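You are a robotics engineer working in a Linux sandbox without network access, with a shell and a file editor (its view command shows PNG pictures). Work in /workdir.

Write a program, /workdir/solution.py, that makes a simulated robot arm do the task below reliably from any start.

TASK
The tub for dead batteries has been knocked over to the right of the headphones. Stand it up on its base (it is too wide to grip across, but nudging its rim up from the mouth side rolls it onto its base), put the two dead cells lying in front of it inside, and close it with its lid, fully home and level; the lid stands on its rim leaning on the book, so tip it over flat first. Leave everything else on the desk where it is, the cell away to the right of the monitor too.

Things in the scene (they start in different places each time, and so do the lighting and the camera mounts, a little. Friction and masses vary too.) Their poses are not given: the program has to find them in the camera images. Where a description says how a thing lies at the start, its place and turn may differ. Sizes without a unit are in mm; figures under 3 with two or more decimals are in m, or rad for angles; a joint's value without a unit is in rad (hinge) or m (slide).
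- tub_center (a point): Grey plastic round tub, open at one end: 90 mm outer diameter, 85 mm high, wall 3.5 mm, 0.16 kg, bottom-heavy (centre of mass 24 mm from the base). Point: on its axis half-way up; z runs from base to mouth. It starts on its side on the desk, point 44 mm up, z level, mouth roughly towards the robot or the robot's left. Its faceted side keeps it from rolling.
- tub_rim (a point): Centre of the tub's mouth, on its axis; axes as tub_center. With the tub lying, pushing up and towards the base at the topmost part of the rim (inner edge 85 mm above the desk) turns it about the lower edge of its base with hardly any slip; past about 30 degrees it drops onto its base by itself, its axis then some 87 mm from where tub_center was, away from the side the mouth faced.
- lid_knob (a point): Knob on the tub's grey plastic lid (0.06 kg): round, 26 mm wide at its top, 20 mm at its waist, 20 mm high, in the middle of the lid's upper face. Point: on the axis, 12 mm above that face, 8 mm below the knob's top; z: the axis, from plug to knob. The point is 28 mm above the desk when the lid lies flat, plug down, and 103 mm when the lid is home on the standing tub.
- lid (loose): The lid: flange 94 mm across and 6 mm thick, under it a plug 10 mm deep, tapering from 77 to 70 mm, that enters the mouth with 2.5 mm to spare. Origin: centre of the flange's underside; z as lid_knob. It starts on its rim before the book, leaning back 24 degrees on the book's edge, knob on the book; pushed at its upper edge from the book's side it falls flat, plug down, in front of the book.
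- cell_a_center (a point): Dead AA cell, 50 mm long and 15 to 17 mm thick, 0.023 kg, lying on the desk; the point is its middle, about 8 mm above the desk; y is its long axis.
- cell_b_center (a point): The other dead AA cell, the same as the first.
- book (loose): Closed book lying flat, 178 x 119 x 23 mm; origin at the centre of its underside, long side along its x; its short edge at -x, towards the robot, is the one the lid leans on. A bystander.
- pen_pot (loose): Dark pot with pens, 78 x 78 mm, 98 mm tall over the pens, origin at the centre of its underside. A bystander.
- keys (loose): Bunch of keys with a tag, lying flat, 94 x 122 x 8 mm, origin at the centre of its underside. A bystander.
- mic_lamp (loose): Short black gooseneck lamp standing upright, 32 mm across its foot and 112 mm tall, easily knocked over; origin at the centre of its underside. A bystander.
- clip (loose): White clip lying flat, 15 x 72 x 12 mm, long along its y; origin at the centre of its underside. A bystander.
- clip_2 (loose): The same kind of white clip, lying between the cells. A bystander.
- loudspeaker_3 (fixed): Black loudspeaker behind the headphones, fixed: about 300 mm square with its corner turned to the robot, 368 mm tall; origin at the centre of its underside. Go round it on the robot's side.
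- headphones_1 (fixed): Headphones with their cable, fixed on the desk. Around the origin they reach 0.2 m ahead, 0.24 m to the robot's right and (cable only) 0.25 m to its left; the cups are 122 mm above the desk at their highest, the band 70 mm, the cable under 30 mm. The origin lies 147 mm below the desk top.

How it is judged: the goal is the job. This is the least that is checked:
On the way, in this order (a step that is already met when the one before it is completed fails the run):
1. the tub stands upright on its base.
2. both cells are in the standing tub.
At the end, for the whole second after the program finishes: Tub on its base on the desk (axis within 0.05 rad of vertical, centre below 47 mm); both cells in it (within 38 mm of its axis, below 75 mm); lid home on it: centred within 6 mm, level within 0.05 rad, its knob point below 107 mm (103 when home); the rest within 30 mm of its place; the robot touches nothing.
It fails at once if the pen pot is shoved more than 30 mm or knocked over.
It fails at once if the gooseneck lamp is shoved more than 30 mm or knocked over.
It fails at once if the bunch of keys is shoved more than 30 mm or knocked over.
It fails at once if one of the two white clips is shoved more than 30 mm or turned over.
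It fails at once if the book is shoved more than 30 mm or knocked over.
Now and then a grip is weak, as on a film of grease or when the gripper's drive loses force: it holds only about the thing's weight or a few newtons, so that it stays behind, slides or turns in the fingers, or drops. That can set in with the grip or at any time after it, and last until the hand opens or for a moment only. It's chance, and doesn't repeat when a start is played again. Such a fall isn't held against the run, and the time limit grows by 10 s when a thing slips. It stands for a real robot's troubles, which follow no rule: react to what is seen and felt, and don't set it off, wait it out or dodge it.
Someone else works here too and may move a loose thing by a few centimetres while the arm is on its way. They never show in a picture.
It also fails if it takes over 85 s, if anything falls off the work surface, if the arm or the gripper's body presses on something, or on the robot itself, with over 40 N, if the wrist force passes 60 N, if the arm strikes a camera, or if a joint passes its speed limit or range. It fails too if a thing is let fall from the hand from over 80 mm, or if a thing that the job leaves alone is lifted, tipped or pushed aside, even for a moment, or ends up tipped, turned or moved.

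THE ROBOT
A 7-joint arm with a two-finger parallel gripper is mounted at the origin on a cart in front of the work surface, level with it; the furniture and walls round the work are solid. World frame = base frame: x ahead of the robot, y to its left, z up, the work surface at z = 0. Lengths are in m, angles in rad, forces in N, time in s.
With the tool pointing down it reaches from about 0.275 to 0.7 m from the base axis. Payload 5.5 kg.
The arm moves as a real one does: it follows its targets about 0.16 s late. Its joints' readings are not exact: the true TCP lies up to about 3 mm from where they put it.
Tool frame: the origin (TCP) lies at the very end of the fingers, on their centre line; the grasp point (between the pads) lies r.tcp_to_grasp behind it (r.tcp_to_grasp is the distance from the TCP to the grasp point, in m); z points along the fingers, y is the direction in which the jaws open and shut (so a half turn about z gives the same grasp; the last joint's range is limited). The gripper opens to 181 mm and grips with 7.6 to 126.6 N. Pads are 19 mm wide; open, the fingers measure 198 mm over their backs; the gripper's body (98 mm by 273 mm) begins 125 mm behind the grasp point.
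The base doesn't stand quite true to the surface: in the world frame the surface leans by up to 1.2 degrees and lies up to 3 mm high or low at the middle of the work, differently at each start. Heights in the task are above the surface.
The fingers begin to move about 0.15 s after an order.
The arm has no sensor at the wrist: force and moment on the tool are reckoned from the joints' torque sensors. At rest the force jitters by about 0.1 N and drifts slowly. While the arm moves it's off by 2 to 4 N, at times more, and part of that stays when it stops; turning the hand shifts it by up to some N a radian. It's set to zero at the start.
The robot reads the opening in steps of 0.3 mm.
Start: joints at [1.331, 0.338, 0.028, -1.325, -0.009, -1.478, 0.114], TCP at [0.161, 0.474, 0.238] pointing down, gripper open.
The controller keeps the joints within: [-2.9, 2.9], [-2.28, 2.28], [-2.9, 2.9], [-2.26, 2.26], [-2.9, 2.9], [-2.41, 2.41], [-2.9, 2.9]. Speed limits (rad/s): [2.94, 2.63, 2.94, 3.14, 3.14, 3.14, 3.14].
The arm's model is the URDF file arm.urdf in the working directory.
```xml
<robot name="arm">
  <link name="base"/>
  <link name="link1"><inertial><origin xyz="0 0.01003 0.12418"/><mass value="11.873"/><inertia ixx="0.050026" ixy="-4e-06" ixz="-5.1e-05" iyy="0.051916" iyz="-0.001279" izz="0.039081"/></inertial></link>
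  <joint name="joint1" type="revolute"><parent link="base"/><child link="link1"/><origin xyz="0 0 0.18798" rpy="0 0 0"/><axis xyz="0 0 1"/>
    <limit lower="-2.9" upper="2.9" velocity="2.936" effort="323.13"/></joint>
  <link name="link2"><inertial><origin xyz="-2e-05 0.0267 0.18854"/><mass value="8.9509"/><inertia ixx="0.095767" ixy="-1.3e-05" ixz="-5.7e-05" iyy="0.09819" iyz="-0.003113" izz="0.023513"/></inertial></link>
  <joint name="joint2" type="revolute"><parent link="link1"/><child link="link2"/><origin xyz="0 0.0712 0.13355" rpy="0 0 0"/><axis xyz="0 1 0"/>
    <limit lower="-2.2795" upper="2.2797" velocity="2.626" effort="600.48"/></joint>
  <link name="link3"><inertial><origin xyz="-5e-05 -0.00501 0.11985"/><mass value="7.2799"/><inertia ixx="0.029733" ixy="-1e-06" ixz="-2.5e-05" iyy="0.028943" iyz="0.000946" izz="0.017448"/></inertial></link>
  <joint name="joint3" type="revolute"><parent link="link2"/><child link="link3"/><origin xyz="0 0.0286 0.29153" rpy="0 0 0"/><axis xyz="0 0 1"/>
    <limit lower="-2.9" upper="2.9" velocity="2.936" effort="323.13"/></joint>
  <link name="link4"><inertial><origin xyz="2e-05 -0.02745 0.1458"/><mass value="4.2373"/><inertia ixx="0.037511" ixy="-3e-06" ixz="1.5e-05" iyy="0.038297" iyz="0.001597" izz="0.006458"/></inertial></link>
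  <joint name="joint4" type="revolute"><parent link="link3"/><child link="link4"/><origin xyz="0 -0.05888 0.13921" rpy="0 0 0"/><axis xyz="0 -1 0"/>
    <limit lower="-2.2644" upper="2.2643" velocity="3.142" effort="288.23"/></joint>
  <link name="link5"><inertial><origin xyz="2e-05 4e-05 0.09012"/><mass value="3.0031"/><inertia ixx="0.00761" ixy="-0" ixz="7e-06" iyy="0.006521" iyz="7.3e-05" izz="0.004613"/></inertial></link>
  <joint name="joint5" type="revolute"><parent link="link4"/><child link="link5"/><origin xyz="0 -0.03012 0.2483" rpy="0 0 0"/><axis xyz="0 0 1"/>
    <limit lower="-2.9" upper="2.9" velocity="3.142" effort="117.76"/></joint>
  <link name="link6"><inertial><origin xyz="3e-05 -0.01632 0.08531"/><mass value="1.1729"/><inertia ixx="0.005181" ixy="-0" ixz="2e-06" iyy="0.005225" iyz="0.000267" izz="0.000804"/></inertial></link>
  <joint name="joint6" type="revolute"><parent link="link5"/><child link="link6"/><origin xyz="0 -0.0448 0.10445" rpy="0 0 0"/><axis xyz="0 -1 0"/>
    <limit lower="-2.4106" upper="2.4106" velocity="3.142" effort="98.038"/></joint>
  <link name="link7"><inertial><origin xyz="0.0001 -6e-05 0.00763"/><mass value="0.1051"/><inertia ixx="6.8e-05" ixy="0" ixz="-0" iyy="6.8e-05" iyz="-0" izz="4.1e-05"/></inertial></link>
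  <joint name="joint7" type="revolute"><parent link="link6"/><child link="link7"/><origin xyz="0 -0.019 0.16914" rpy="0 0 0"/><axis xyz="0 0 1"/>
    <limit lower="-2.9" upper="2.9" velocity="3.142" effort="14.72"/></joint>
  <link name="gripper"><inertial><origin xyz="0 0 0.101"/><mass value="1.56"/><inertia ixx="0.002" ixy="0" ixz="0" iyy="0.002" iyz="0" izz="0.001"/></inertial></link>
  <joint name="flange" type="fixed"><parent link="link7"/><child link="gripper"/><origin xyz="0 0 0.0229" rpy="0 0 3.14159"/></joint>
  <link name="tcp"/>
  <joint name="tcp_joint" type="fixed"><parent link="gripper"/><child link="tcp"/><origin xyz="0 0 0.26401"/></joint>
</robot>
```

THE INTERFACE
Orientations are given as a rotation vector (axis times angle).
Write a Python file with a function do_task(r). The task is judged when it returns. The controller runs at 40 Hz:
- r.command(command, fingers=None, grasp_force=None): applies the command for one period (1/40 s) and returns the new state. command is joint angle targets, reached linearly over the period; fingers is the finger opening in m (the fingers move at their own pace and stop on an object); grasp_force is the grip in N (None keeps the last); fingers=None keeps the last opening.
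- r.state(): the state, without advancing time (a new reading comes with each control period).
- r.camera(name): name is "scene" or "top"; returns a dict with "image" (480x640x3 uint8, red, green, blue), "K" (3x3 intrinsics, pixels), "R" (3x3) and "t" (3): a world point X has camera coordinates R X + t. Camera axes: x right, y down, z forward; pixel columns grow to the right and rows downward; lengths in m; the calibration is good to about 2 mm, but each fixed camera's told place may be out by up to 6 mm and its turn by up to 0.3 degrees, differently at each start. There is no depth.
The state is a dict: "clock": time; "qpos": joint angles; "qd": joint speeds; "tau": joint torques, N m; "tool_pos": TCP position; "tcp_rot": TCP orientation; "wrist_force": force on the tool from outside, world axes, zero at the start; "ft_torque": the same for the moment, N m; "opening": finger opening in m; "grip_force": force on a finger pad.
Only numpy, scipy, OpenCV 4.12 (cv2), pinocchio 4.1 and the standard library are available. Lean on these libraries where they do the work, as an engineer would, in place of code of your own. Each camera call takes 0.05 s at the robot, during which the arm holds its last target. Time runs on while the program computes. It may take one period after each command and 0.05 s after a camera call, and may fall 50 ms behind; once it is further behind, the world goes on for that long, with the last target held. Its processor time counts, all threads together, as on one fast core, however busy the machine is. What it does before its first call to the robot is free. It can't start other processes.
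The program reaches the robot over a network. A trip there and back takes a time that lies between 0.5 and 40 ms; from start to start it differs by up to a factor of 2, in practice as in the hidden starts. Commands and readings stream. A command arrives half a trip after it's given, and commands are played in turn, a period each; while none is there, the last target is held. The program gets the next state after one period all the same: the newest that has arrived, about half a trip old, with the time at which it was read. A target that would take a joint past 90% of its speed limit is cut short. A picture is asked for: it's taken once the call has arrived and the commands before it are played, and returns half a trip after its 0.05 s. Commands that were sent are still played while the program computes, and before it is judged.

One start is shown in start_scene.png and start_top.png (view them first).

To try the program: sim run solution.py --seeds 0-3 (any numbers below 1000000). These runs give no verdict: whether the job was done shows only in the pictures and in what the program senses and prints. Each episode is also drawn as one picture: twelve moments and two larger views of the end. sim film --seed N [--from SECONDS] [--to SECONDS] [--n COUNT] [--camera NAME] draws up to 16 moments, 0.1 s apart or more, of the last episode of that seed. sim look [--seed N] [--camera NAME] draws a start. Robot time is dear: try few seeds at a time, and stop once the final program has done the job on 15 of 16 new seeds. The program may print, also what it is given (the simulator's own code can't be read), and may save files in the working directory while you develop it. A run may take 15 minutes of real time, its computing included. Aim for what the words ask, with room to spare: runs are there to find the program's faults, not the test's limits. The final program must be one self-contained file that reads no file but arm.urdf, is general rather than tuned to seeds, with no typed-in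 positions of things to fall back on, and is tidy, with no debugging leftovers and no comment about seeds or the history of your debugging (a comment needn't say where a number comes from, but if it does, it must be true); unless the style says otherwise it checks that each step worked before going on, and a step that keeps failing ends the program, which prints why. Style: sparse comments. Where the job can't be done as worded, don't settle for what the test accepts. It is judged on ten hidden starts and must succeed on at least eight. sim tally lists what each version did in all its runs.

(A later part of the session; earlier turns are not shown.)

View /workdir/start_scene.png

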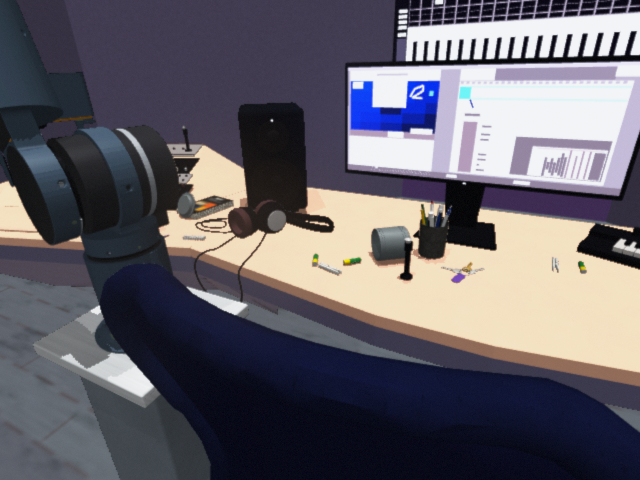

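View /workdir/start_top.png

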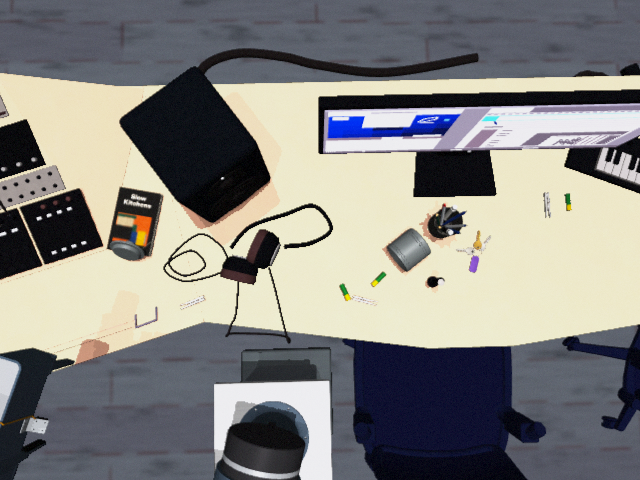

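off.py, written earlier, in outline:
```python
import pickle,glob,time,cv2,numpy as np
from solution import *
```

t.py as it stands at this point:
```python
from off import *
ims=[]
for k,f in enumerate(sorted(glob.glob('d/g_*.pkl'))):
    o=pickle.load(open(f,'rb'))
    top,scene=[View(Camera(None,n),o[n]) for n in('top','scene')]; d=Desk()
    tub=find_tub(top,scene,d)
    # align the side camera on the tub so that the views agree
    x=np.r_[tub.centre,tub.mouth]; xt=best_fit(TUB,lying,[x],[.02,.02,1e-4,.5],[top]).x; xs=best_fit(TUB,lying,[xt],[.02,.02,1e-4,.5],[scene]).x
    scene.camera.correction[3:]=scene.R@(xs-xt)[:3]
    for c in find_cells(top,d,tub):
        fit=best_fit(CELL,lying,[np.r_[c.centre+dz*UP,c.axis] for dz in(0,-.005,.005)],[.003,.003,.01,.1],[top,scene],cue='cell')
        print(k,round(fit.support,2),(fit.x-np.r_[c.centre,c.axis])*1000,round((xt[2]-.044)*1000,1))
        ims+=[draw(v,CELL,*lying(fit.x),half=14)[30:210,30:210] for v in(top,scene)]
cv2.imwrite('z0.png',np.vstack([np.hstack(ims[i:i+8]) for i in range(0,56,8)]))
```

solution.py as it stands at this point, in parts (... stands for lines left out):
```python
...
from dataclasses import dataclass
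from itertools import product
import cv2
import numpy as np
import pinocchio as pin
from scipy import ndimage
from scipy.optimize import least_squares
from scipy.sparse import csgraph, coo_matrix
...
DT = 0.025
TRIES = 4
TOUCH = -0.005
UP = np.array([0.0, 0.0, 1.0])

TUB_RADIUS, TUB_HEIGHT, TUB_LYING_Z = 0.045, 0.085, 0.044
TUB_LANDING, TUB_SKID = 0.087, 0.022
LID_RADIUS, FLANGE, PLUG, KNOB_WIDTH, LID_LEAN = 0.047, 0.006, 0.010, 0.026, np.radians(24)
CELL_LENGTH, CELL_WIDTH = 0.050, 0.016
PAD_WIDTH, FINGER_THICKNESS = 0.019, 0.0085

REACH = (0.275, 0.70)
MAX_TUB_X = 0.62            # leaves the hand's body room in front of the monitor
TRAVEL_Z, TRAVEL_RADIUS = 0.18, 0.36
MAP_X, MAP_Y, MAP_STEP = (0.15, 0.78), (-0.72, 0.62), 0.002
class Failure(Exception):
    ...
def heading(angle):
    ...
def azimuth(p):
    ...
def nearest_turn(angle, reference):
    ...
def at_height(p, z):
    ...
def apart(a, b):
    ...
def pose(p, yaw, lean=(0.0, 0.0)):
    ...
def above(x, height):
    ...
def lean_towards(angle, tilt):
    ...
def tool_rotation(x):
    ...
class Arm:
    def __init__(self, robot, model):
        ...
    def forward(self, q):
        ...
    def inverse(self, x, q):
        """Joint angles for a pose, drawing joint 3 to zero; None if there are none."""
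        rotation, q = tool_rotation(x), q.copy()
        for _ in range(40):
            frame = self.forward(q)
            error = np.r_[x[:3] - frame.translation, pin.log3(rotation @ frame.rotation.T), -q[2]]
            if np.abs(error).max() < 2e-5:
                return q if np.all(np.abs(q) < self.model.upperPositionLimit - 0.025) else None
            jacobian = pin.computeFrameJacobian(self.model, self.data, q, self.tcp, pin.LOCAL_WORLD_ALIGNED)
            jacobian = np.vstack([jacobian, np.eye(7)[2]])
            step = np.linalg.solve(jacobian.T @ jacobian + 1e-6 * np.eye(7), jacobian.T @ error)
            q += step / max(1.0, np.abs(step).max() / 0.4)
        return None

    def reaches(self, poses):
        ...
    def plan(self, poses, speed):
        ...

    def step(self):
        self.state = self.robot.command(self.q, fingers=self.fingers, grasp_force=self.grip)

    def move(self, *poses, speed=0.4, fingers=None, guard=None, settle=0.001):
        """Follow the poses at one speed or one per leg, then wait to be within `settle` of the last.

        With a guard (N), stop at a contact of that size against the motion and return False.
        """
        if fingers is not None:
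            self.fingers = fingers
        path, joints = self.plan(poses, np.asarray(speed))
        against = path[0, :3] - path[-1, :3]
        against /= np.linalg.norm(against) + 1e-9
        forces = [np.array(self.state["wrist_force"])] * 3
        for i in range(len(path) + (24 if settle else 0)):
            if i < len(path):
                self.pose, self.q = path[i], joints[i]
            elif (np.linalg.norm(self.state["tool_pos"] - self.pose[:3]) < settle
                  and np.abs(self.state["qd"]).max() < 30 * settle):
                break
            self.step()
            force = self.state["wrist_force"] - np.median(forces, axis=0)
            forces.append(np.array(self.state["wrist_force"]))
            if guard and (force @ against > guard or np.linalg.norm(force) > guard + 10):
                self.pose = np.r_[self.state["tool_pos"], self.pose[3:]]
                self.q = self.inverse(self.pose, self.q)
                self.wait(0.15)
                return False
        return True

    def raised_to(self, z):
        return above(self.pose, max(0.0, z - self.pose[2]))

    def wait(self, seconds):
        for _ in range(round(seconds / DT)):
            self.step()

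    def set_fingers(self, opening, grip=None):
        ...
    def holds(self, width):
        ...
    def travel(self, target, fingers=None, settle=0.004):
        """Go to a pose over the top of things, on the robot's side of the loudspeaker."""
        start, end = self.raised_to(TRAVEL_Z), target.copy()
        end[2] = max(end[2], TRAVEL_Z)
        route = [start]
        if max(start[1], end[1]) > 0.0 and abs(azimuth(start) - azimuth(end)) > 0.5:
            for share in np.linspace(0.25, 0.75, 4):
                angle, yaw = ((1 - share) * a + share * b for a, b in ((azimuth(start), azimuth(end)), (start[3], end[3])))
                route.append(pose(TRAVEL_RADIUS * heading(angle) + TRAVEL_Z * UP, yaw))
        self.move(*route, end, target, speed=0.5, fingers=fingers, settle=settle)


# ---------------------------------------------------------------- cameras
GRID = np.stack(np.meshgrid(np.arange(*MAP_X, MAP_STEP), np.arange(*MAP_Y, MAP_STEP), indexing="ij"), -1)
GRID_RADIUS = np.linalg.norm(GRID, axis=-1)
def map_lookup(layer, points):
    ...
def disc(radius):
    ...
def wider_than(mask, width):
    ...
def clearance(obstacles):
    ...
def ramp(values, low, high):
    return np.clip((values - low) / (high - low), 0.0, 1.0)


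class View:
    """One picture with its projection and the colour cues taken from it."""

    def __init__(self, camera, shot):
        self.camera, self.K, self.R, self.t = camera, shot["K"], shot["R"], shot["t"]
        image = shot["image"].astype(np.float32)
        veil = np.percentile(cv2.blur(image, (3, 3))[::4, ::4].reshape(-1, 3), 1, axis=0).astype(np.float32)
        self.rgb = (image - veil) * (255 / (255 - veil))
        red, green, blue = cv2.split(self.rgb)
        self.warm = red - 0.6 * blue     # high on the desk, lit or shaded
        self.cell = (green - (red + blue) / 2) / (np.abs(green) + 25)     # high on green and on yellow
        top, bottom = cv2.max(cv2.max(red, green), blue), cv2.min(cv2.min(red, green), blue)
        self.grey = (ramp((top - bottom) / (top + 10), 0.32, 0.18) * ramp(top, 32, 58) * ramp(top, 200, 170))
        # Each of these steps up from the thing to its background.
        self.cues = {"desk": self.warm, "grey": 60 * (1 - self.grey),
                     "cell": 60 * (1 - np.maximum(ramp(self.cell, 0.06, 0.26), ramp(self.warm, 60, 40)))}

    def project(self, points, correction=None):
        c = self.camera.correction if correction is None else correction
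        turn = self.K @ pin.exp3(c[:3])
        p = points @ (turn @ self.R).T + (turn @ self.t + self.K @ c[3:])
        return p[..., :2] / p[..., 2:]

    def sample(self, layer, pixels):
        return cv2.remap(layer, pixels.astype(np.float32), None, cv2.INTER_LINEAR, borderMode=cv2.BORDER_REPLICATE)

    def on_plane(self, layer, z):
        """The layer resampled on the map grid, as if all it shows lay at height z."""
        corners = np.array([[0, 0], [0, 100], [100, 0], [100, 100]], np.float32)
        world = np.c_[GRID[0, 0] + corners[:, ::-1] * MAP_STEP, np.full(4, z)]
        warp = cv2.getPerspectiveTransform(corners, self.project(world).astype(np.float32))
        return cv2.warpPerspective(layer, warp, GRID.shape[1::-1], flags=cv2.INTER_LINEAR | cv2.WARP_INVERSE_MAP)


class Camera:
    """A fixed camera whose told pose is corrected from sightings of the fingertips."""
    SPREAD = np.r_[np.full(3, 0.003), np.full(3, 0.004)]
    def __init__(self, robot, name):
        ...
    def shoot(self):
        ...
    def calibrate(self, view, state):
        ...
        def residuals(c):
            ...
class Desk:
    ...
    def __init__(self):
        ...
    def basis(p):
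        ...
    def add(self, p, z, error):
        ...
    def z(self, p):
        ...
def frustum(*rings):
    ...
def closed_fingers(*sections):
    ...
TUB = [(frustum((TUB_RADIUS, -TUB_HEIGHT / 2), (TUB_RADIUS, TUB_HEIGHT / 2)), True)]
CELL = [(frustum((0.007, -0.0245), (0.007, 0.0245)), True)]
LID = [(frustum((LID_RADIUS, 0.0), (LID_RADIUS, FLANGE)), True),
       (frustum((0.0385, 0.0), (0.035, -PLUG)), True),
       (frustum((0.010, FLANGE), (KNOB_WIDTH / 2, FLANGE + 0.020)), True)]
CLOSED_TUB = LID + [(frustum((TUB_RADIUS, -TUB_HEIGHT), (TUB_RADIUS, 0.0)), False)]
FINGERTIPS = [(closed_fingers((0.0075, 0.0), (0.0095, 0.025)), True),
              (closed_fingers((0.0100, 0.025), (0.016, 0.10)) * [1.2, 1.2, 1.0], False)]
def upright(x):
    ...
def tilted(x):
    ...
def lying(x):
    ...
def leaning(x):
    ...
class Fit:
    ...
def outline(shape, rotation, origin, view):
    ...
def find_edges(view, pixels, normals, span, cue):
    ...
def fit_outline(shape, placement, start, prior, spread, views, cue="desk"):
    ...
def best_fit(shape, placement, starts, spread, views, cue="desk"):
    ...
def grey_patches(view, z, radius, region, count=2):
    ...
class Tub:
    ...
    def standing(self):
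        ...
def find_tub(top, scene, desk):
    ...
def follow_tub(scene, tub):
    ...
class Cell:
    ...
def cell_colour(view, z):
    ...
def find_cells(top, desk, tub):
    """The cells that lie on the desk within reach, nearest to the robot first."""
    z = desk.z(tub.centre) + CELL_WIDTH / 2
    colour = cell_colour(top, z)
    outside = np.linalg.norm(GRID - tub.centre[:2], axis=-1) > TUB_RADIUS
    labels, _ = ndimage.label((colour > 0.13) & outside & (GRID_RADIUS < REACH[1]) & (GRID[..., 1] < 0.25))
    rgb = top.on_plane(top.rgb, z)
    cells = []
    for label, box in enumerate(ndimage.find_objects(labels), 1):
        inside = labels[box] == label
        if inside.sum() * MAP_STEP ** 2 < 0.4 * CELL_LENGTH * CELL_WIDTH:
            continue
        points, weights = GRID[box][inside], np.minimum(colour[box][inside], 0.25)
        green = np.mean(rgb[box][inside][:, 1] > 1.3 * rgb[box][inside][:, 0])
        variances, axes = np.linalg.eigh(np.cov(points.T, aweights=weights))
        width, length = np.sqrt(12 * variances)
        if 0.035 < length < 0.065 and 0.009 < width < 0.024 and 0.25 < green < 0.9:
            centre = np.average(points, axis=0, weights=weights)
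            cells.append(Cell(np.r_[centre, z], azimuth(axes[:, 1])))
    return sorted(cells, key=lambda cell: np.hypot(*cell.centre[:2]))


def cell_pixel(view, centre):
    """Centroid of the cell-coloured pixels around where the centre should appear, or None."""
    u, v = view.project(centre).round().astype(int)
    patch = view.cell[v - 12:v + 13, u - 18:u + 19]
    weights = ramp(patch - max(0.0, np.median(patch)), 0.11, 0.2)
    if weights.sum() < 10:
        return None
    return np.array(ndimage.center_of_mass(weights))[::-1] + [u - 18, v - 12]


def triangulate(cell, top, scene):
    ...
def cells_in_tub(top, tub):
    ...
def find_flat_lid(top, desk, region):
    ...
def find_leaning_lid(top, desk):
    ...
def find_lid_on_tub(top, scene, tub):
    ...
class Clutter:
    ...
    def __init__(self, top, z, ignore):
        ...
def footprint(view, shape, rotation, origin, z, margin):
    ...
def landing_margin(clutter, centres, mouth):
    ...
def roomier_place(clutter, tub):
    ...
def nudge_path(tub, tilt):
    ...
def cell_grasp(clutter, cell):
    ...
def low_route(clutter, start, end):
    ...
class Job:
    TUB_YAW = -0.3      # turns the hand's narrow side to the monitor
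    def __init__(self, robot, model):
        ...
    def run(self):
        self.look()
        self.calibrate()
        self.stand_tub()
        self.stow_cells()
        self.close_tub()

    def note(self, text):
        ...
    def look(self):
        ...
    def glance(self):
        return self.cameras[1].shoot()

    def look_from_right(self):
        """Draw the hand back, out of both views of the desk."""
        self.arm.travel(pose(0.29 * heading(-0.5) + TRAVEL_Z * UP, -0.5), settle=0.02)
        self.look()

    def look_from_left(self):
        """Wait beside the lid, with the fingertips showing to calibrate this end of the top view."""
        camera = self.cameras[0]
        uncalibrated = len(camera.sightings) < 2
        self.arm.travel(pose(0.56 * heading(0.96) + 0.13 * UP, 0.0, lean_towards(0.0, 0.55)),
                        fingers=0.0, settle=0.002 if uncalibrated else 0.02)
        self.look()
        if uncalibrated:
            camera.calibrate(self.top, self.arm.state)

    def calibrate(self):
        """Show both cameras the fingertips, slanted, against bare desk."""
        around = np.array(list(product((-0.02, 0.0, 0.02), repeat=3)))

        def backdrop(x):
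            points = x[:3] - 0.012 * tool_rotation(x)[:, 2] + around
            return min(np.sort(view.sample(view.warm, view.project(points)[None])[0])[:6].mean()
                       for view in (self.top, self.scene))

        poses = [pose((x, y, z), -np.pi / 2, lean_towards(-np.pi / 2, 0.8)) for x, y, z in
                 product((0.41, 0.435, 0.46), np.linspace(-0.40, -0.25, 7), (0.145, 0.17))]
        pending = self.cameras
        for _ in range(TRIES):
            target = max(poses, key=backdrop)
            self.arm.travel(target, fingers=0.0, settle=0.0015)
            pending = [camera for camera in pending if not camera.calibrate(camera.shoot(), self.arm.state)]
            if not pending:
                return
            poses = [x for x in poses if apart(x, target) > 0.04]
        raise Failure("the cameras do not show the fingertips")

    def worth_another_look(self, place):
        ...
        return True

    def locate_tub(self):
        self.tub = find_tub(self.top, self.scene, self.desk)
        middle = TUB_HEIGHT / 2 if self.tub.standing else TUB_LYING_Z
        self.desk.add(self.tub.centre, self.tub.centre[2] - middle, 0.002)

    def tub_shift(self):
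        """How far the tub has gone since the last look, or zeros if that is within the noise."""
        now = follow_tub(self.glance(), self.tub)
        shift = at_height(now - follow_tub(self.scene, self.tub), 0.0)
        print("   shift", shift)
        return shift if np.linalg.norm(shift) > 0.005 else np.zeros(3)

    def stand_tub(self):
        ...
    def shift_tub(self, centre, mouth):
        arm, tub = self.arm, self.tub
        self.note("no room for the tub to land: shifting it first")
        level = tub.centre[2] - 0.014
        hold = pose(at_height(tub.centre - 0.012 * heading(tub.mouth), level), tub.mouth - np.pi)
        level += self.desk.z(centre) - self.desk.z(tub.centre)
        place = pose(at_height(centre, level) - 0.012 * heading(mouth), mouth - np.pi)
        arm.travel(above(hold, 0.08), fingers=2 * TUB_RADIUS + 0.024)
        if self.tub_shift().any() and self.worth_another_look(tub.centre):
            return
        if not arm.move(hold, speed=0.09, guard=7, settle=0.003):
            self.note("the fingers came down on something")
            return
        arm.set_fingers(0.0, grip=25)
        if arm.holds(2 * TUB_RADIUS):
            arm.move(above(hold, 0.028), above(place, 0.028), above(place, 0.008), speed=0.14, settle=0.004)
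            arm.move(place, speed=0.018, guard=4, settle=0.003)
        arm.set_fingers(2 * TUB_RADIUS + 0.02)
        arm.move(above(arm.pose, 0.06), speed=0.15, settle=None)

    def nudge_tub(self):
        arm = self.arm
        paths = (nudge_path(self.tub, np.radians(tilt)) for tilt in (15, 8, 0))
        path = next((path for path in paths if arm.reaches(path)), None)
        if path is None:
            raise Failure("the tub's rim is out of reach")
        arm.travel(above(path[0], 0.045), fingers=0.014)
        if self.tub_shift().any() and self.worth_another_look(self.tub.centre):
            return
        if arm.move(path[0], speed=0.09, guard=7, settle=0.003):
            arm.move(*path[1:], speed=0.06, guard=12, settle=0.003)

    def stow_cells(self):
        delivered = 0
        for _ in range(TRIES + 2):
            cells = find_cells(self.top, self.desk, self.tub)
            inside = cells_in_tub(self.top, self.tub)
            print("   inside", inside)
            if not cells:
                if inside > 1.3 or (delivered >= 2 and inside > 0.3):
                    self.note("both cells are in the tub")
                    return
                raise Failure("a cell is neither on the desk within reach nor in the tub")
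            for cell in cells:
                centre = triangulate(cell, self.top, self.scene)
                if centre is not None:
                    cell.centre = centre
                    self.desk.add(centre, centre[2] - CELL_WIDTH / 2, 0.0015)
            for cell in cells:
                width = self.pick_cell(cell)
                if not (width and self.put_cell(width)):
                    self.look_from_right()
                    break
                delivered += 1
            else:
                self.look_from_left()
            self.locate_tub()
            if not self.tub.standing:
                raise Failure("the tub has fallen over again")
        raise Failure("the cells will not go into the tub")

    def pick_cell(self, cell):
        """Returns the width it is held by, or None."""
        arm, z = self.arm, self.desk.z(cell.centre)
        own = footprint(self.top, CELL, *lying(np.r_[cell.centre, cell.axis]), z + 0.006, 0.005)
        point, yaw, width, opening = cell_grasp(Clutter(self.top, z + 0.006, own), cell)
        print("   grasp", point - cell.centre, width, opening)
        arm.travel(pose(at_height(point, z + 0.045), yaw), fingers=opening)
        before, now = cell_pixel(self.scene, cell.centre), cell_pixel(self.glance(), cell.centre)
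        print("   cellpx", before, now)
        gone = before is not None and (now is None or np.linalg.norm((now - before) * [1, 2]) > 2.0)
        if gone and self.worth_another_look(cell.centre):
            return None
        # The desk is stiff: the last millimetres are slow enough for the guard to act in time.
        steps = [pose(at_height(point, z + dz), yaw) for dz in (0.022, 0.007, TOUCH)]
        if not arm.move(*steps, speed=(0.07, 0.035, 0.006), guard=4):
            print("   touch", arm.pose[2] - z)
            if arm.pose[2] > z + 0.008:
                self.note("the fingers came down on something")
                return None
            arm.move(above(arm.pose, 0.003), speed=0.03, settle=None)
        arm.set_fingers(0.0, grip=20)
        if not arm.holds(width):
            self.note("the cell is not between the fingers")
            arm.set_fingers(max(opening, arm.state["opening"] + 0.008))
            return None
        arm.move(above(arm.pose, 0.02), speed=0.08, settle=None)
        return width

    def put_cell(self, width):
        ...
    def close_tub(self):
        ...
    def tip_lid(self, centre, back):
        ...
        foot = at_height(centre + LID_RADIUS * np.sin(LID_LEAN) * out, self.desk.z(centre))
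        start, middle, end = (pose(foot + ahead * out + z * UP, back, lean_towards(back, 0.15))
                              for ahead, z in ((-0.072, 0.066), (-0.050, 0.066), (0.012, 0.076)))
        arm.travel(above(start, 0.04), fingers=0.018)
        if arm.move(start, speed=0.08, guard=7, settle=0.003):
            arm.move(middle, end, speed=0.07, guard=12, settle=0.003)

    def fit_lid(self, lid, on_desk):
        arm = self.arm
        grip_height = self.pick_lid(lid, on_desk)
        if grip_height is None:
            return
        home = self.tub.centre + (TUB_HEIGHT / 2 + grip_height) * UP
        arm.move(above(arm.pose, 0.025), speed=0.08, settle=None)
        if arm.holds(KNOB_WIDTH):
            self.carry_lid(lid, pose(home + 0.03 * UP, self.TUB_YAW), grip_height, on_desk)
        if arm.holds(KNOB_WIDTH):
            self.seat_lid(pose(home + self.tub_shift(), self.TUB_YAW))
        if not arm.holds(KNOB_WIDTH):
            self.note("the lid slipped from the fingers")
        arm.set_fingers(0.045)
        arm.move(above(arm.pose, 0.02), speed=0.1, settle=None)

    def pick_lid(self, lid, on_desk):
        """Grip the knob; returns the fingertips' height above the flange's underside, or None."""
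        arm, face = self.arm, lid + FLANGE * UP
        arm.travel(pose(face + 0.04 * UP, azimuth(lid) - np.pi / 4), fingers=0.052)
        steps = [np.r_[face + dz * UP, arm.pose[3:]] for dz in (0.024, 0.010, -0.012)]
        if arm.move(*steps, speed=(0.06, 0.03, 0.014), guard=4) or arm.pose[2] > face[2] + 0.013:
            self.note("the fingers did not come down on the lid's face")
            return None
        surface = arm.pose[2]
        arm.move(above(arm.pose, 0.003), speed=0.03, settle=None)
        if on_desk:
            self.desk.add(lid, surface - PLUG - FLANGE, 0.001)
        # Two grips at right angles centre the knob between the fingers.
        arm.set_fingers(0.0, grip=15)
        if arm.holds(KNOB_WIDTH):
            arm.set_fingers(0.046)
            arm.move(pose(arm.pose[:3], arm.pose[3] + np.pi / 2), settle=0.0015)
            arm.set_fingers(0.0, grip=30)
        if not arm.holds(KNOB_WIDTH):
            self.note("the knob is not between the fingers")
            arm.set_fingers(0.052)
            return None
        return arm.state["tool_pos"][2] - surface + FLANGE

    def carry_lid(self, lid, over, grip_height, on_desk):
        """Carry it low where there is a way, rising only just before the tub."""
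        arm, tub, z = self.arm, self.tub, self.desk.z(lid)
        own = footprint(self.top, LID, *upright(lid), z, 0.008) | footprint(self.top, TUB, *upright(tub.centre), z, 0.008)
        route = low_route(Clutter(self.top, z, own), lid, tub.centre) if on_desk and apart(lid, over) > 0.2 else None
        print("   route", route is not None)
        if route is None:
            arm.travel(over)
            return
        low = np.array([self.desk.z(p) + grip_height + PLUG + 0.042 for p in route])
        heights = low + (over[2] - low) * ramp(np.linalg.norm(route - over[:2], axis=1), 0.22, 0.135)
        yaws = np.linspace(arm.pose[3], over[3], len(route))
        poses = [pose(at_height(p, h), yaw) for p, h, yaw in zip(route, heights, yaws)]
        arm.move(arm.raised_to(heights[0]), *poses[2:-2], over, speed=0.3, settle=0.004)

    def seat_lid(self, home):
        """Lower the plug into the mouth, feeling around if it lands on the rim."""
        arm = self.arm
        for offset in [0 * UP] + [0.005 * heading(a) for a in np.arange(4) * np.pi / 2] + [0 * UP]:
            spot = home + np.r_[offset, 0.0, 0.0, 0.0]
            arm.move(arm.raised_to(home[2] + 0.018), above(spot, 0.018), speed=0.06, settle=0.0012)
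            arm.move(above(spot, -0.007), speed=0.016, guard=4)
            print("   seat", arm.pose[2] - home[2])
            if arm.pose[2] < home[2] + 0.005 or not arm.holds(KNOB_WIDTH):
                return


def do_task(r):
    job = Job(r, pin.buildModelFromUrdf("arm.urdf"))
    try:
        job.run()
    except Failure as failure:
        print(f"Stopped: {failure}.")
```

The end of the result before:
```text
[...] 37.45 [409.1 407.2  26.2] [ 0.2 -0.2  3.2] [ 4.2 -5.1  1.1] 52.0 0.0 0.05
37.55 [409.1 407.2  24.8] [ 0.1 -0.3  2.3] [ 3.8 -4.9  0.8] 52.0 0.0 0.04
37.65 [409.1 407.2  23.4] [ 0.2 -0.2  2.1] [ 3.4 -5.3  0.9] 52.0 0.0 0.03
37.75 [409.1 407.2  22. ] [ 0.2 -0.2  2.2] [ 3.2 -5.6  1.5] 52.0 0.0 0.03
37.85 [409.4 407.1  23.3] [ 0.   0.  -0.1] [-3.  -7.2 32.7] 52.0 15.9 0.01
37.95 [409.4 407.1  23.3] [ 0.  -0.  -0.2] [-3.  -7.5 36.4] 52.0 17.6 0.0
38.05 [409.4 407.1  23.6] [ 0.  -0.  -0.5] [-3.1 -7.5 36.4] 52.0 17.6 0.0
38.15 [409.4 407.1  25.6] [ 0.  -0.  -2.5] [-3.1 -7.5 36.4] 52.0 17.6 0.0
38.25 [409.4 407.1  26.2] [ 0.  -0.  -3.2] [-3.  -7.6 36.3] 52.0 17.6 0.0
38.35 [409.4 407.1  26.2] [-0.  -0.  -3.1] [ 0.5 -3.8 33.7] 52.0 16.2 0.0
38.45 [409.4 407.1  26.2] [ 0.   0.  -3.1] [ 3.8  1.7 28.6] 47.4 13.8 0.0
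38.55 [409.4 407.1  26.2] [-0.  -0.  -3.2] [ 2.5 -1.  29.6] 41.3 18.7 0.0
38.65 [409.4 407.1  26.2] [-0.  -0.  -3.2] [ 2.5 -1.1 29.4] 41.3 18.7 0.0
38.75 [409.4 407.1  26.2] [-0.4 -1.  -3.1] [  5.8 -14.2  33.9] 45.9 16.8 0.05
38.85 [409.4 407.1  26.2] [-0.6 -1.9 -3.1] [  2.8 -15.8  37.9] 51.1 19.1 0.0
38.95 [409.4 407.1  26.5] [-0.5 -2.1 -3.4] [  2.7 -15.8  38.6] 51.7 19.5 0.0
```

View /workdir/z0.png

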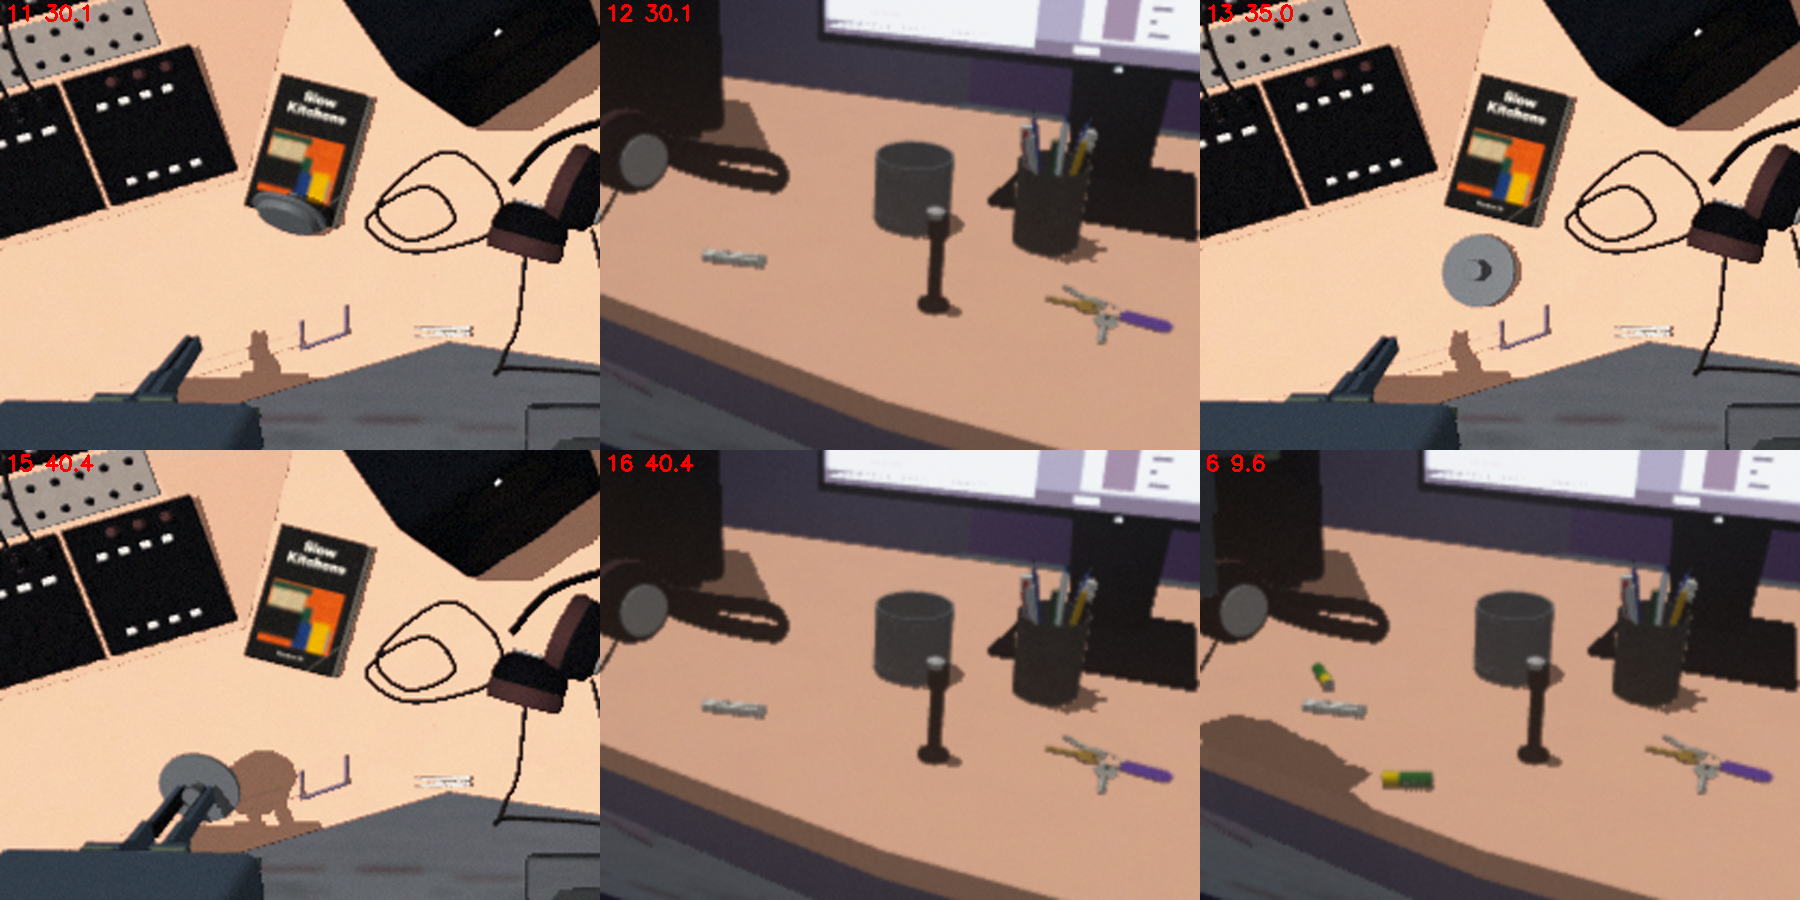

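```bash
cd /workdir; cat > t.py <<'E'
from off import *
log,shots=pickle.load(open('d/r_22039727.pkl','rb'))
cams={n:Camera(None,n) for n in('top','scene')}; ims=[]
for i in (2,3,11,13):
    n,s,c=shots[i]; v=View(Camera(None,n),c); R=pin.exp3(s['tcp_rot']); tip=s['tool_pos']
    f=fit_outline(FINGERTIPS,lambda x:(R,x),tip,tip,np.full(3,.02),[v]); print(n,f.support,v.project(f.x)-v.project(tip),f.x-tip)
    ims.append(cv2.resize(draw(v,FINGERTIPS,R,f.x,half=15),(400,400)))
    if i<4: cams[n].calibrate(View(cams[n],c),s)
for k in (0,1):
  top,scene=[View(cams[shots[i][0]],shots[i][2]) for i in (5,6)]
  l,b=find_leaning_lid(top,Desk())
  for cue in('grey','desk'):
    f=best_fit(LID,leaning,[np.r_[l+dz*UP,b] for dz in(-.008,0,.008)],[.02,.02,.01,.2],[top,scene],cue=cue); print(cue,f,l,f.x[2]-.0454)
    if k: ims+=[cv2.resize(draw(v,LID,*leaning(f.x),half=25),(400,400)) for v in(top,scene)]
  n,s,c=shots[11]; cams[n].calibrate(View(cams[n],c),s)
cv2.imwrite('z0.png',np.vstack([np.hstack(ims[:4]),np.hstack(ims[4:])]))
E
python3 t.py
```

View /workdir/z0.png

```text
top 1.0 [0.6847 0.6212] [-0.0016 -0.0015  0.0009]
scene 1.0 [ 2.1336 -0.1569] [-0.0013 -0.0059  0.0017]
top 1.0 [ 0.2839 -2.9055] [ 0.0073 -0.0003 -0.0001]
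top 1.0 [-0.4489 -2.8234] [0.0071 0.001  0.001 ]
grey Fit(x=array([ 0.4857,  0.3853,  0.0519, -0.2572]), support=np.float64(0.6106194690265486)) [0.4866 0.3869 0.0454] 0.006546422766830269
desk Fit(x=array([ 0.487 ,  0.3846,  0.0456, -0.194 ]), support=np.float64(0.45454545454545453)) [0.4866 0.3869 0.0454] 0.0002257179568088269
grey Fit(x=array([ 0.4784,  0.3837,  0.0556, -0.2711]), support=np.float64(0.868421052631579)) [0.4791 0.3871 0.0454] 0.010225878050414174
desk Fit(x=array([ 0.4792,  0.3798,  0.0505, -0.1284]), support=np.float64(0.5533980582524272)) [0.4791 0.3871 0.0454] 0.005062268767265336
```

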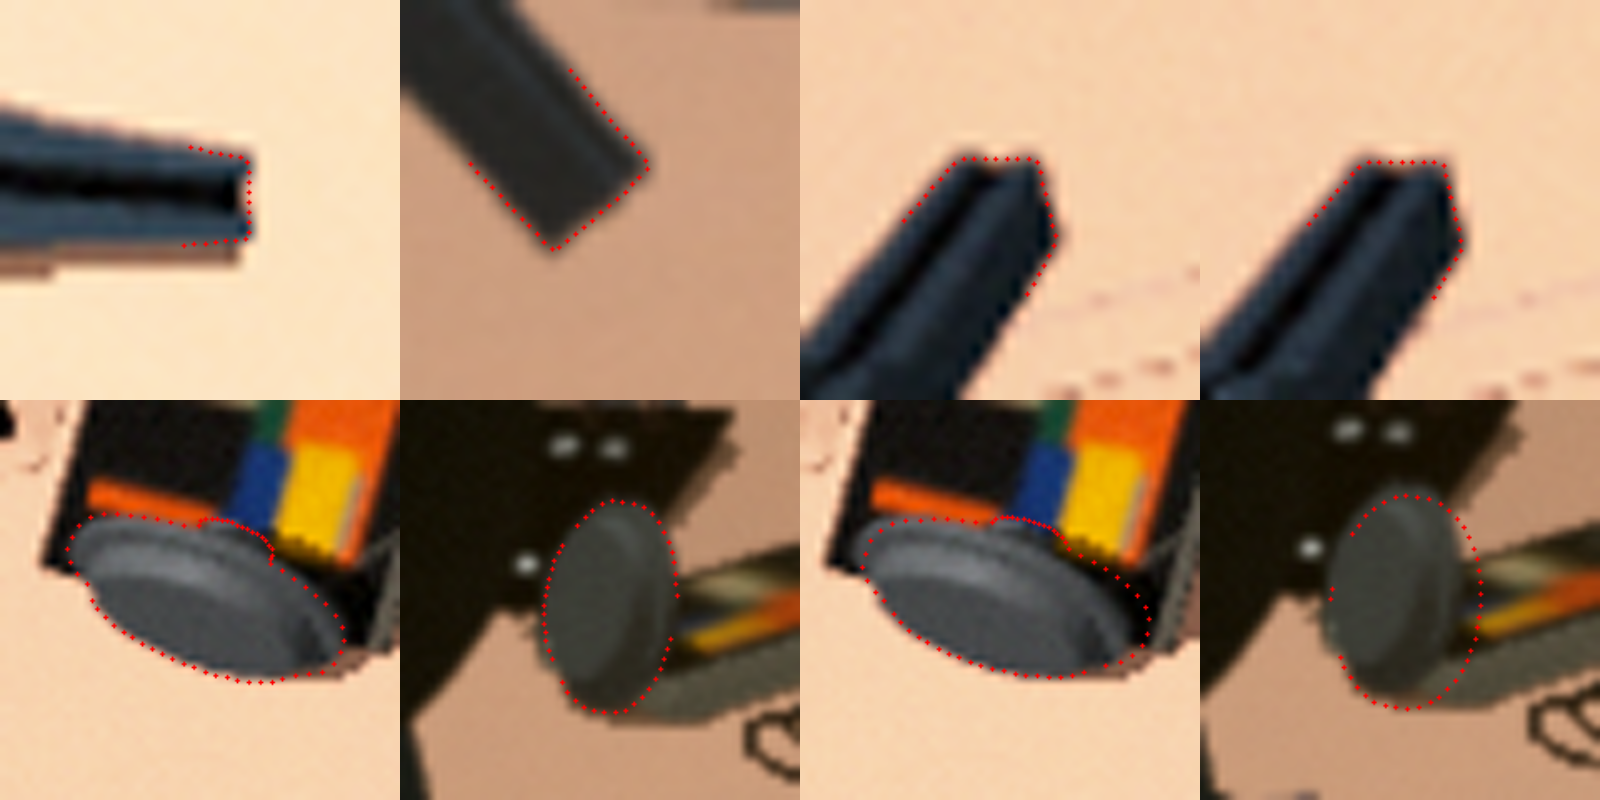

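```bash
cd /workdir; python3 - <<'E'
s=open('solution.py').read()
def rep(a,b,n=1):
    global s
    assert s.count(a)==n,(a,s.count(a)); s=s.replace(a,b)
def between(a,b,new):
    global s
    i=s.index(a);j=s.index(b,i); s=s[:i]+new+s[j:]
rep('''return False.
        """
        if fingers is not None:
            self.fingers = fingers
''','''return False.
        A new finger opening takes effect only at travelling height.
        """
''')
rep('''                break
            self.step()
''','''                break
            if fingers is not None and self.pose[2] > TRAVEL_Z - 0.025:
                self.fingers = fingers
            self.step()
''')
rep('''    def raised_to(''','''    def recoil(self, gap):
        """End up this far above a contact. The joints stick under load, so go well past it first."""
        contact = self.pose
        self.move(above(contact, 0.012), speed=0.08, settle=0.002)
        self.move(above(contact, gap), speed=0.03)

    def raised_to(''')
rep('''speed=0.5, fingers=fingers, settle=settle)
''','''speed=0.5, fingers=fingers, settle=settle)
        if fingers is not None and abs(self.state["opening"] - fingers) > 0.003:
            self.set_fingers(fingers)
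''')
rep("SPREAD = np.r_[np.full(3, 0.003), np.full(3, 0.004)]","SPREAD = np.full(6, 0.004)")
rep('''        self.look()
        self.calibrate()
''','''        self.calibrate()
''')
between("    def look_from_left","        around = np",'''    def look_from_left(self, settle=0.02):
        """Wait beside the lid, slanted so that the fingertips show from above."""
        self.arm.travel(pose(0.56 * heading(0.96) + 0.15 * UP, 0.0, lean_towards(0.0, 0.55)), 0.0, settle)
        self.look()

    def calibrate(self):
        """Show the cameras the fingertips against bare desk, at either end of the work."""
        self.look_from_left(settle=0.0015)
        if not self.cameras[0].calibrate(self.top, self.arm.state):
            self.note("the fingertips do not show on the left: calibrating on the right alone")
''')
rep("centre[2] - CELL_WIDTH / 2, 0.0015","centre[2] - CELL_AXIS_Z, 0.0015")
rep("z = desk.z(tub.centre) + CELL_WIDTH / 2","z = desk.z(tub.centre) + CELL_AXIS_Z")
rep("CELL_LENGTH, CELL_WIDTH = 0.050, 0.016","CELL_LENGTH, CELL_WIDTH, CELL_AXIS_Z = 0.050, 0.016, 0.0075")
rep('''                return None
            arm.move(above(arm.pose, 0.003), speed=0.03, settle=None)
''','''                return None
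            arm.recoil(0.003)
''')
rep("(0.022, 0.007, TOUCH)","(0.022, 0.008, TOUCH)")
between("    def fit_lid","    def carry_lid",'''    def fit_lid(self, lid, on_desk):
        arm = self.arm
        hang = self.pick_lid(lid)
        if hang is None:
            return
        arm.move(above(arm.pose, 0.025), speed=0.08, settle=None)
        if arm.holds(KNOB_WIDTH):
            over = pose(self.tub.centre + (TUB_HEIGHT / 2 + 0.034 + hang) * UP, self.TUB_YAW)
            self.carry_lid(lid, over, hang, on_desk)
        if arm.holds(KNOB_WIDTH):
            self.seat_lid(hang)
        if not arm.holds(KNOB_WIDTH):
            self.note("the lid slipped from the fingers")
        arm.set_fingers(0.045)
        arm.move(above(arm.pose, 0.02), speed=0.1, settle=None)

    def pick_lid(self, lid):
        """Grip the knob; returns how far the flange's underside hangs below the fingertips, or None."""
        arm, face = self.arm, lid + FLANGE * UP
        hang = FLANGE + 0.006
        arm.travel(pose(face + 0.04 * UP, azimuth(lid) - np.pi / 4), fingers=0.056)
        steps = [np.r_[face + dz * UP, arm.pose[3:]] for dz in (0.03, 0.015, 0.006)]
        if not arm.move(*steps, speed=(0.05, 0.022, 0.01), guard=4):
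            print("   lid touch", arm.pose[2] - face[2])
            if arm.pose[2] > face[2] + 0.014:
                self.note("the fingers came down on something")
                return None
            arm.recoil(0.006)
        # Two grips at right angles centre the knob between the fingers.
        arm.set_fingers(0.0, grip=15)
        if arm.holds(KNOB_WIDTH):
            arm.set_fingers(0.046)
            arm.move(pose(arm.pose[:3], arm.pose[3] + np.pi / 2), settle=0.0015)
            arm.set_fingers(0.0)
        if arm.holds(KNOB_WIDTH):
            return hang
        self.note("the knob is not between the fingers")
        if arm.state["opening"] < KNOB_WIDTH:
            self.desk.add(lid, self.desk.z(lid) - 0.008, 0.003)
        arm.set_fingers(max(0.056, arm.state["opening"] + 0.008))
        return None

''')
rep("def carry_lid(self, lid, over, grip_height, on_desk)","def carry_lid(self, lid, over, hang, on_desk)")
rep("grip_height + PLUG + 0.042","hang + PLUG + 0.048")
between("    def seat_lid","def do_task",'''    def seat_lid(self, hang):
        """Lower the plug into the mouth, feeling around if it lands on the rim."""
        arm = self.arm
        view = self.glance()
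        self.tub.centre = self.tub.centre + self.tub_shift(view)
        tip = np.array(arm.state["tool_pos"])
        held = best_fit(LID, upright, [tip - (hang + dz) * UP for dz in (0.0, -0.007, 0.007)], [0.002, 0.002, 0.01], [view])
        print("   held", held.support, (held.x - tip) * 1000)
        hang, doubt = (tip[2] - held.x[2], 0.001) if held.support > 0.6 else (hang, 0.01)
        home = self.tub.centre + (TUB_HEIGHT / 2 + hang) * UP
        for offset in [0 * UP] + [0.005 * heading(a) for a in np.arange(4) * np.pi / 2]:
            spot = pose(home + offset, self.TUB_YAW)
            clear = above(spot, PLUG + 0.006 + doubt)
            arm.move(arm.raised_to(clear[2]), clear, speed=0.06, settle=0.0012)
            print("   seat", arm.move(above(spot, -doubt), speed=0.014, guard=4), arm.pose[2] - home[2])
            if arm.pose[2] < home[2] + 0.005 + doubt or not arm.holds(KNOB_WIDTH):
                return


''')
rep("def tub_shift(self):","def tub_shift(self, view):"); rep("follow_tub(self.glance(), self.tub)","follow_tub(view, self.tub)")
rep("self.tub_shift()","self.tub_shift(self.glance())",3)
open('solution.py','w').write(s)
E
sed -i 's/0.13 \* UP/0.15 * UP/; s/        st=.cal.; a.travel/        a.travel(pose(0.56 * heading(0.96) + 0.15 * UP, 0.0, lean_towards(0.0, 0.55))); st="cal"; a.travel/; s/range(400)/range(100)/' mc.py; python3 mc.py | tail -3; cat solution.py wrap.txt > dev.py; sim run dev.py --seeds 1-2
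```

```text
Counter({'ok': 100, ('tilt', 15): 62, ('tilt', 8): 8, ('tilt', 0): 1}) [1.477 1.071 0.    2.233 1.151 1.831 2.43 ]
seed 1: ran (56.57 s, 0.44 s of it while the program computed)
  peaks (forces smoothed over 0.04 s; joint_speed as a share of its limit): {'wrist_N': 24.18, 'joint_speed': 0.6}
  printed:
       cal top True [-1.2 -1.8 -0.3 -1.1  0.8 -0.6]
       cal top True [-3.1 -1.6  5.5 -2.4  2.7  3.8]
       cal scene True [-0.4  1.1  0.1  1.2  0.5 -0.2]
       desk [ 0.4086 -0.2273] 1.6 was 0.0
       shift [0.00041858 0.0004882  0.        ]
       desk [ 0.5237 -0.2317] -1.1 was 1.3
     11.8 s  the tub stands
       inside 0.0
       cellfit Fit(x=array([ 0.41515523, -0.07655106,  0.01003764,  1.24788504]), support=np.float64(0.9))
       desk [ 0.4152 -0.0766] 2.5 was 0.5
       cellfit Fit(x=array([ 0.36038258, -0.34248456,  0.00944908,  1.33697379]), support=np.float64(0.9))
       desk [ 0.3604 -0.3425] 1.9 was 1.0
       grasp [0. 0. 0.] 0.016 0.04
       cellpx [279.99286361 245.80167269] [280.10336484 245.73803287]
       touch -0.0007563944937003699
       shift [0.00107464 0.00036111 0.        ]
       grasp [0. 0. 0.] 0.016 0.04
       cellpx [357.26022593 277.47755316] [357.2854526  277.46570196]
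       touch 0.0005620663724622806
       shift [0.00126512 0.00043856 0.        ]
       desk [ 0.5237 -0.2316] -0.9 was 0.5
       inside 1.73
     35.9 s  both cells are in the tub
     35.9 s  tipping the lid over
       desk [ 0.5238 -0.2316] -0.9 was 0.1
       route True
       shift [0.00210744 0.0007145  0.        ]
       held 0.5303030303030303 [ -0.36467239   1.05985523 -14.42364746]
       seat False 0.0037612071254699425
       lid fit Fit(x=array([ 0.52459974, -0.22895125,  0.08298121,  0.00621055,  0.00297645]), support=np.float64(0.948051948051948)) [ 0.52954899 -0.22888024  0.08408589]
       proud -0.0007809900695115347
     55.0 s  the lid is home
    d/r_22210557.pkl
seed 2: ran (51.28 s, 0.53 s of it while the program computed)
  peaks (forces smoothed over 0.04 s; joint_speed as a share of its limit): {'wrist_N': 24.01, 'joint_speed': 0.6}; upsets: ['tub was moved 19 mm at 4.3 s']
  printed:
       cal top True [ 2.6 -0.2  1.2 -0.2 -1.9  0.2]
       cal top True [ 1.1  0.6  6.3  0.5 -0.9 -1.5]
       cal scene True [-0.9 -1.9 -0.  -2.   1.   0.4]
       desk [ 0.4939 -0.3752] -5.7 was 0.0
      5.0 s  no room for the tub to land: shifting it first
       shift [ 0.01686802 -0.00894976  0.        ]
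      7.0 s  something has been moved: looking again
       desk [ 0.5107 -0.3842] -5.6 was -5.2
      8.3 s  no room for the tub to land: shifting it first
       shift [1.30768212e-04 5.36356729e-05 0.00000000e+00]
       desk [ 0.5124 -0.2866] -3.7 was -4.6
       shift [1.33929473e-04 5.96106879e-06 0.00000000e+00]
       desk [ 0.5493 -0.3797] -5.7 was -5.1
     21.1 s  the tub stands
       inside 0.0
       cellfit Fit(x=array([ 0.36091814, -0.25314472,  0.00445906,  1.79992771]), support=np.float64(0.89))
       desk [ 0.3609 -0.2531] -3.0 was -4.0
       cellfit Fit(x=array([ 0.4590559 , -0.118603  ,  0.00807414, -2.38461946]), support=np.float64(1.0))
       desk [ 0.4591 -0.1186] 0.6 was -2.5
       grasp [0. 0. 0.] 0.016 0.04
       cellpx [319.84918205 263.3588127 ] [319.83454503 263.34958673]
       touch -0.0006513260321088527
       shift [1.15496326e-04 5.60363056e-06 0.00000000e+00]
       grasp [0. 0. 0.] 0.016 0.04
       cellpx [295.70500544 237.25538553] [295.62130921 236.85082792]
       touch -0.0005765788923066301
       shift [2.07467702e-04 7.66610512e-05 0.00000000e+00]
       desk [ 0.5495 -0.3797] -5.7 was -5.2
       inside 1.6349999999999998
     44.8 s  both cells are in the tub
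     44.8 s  tipping the lid over
       lid fit Fit(x=array([ 0.54827351, -0.37771163,  0.06726272,  0.01839225, -0.13205584]), support=np.float64(0.9047619047619048)) [ 0.55056911 -0.37933911  0.07928523]
    Stopped: the lid is not on the tub, against the book or plug down on the desk.
    d/r_22212078.pkl
seed 1 drawn, picture: /workdir/pics/film_21_1.png
seed 2 drawn, picture: /workdir/pics/film_21_2.png
2 run
```

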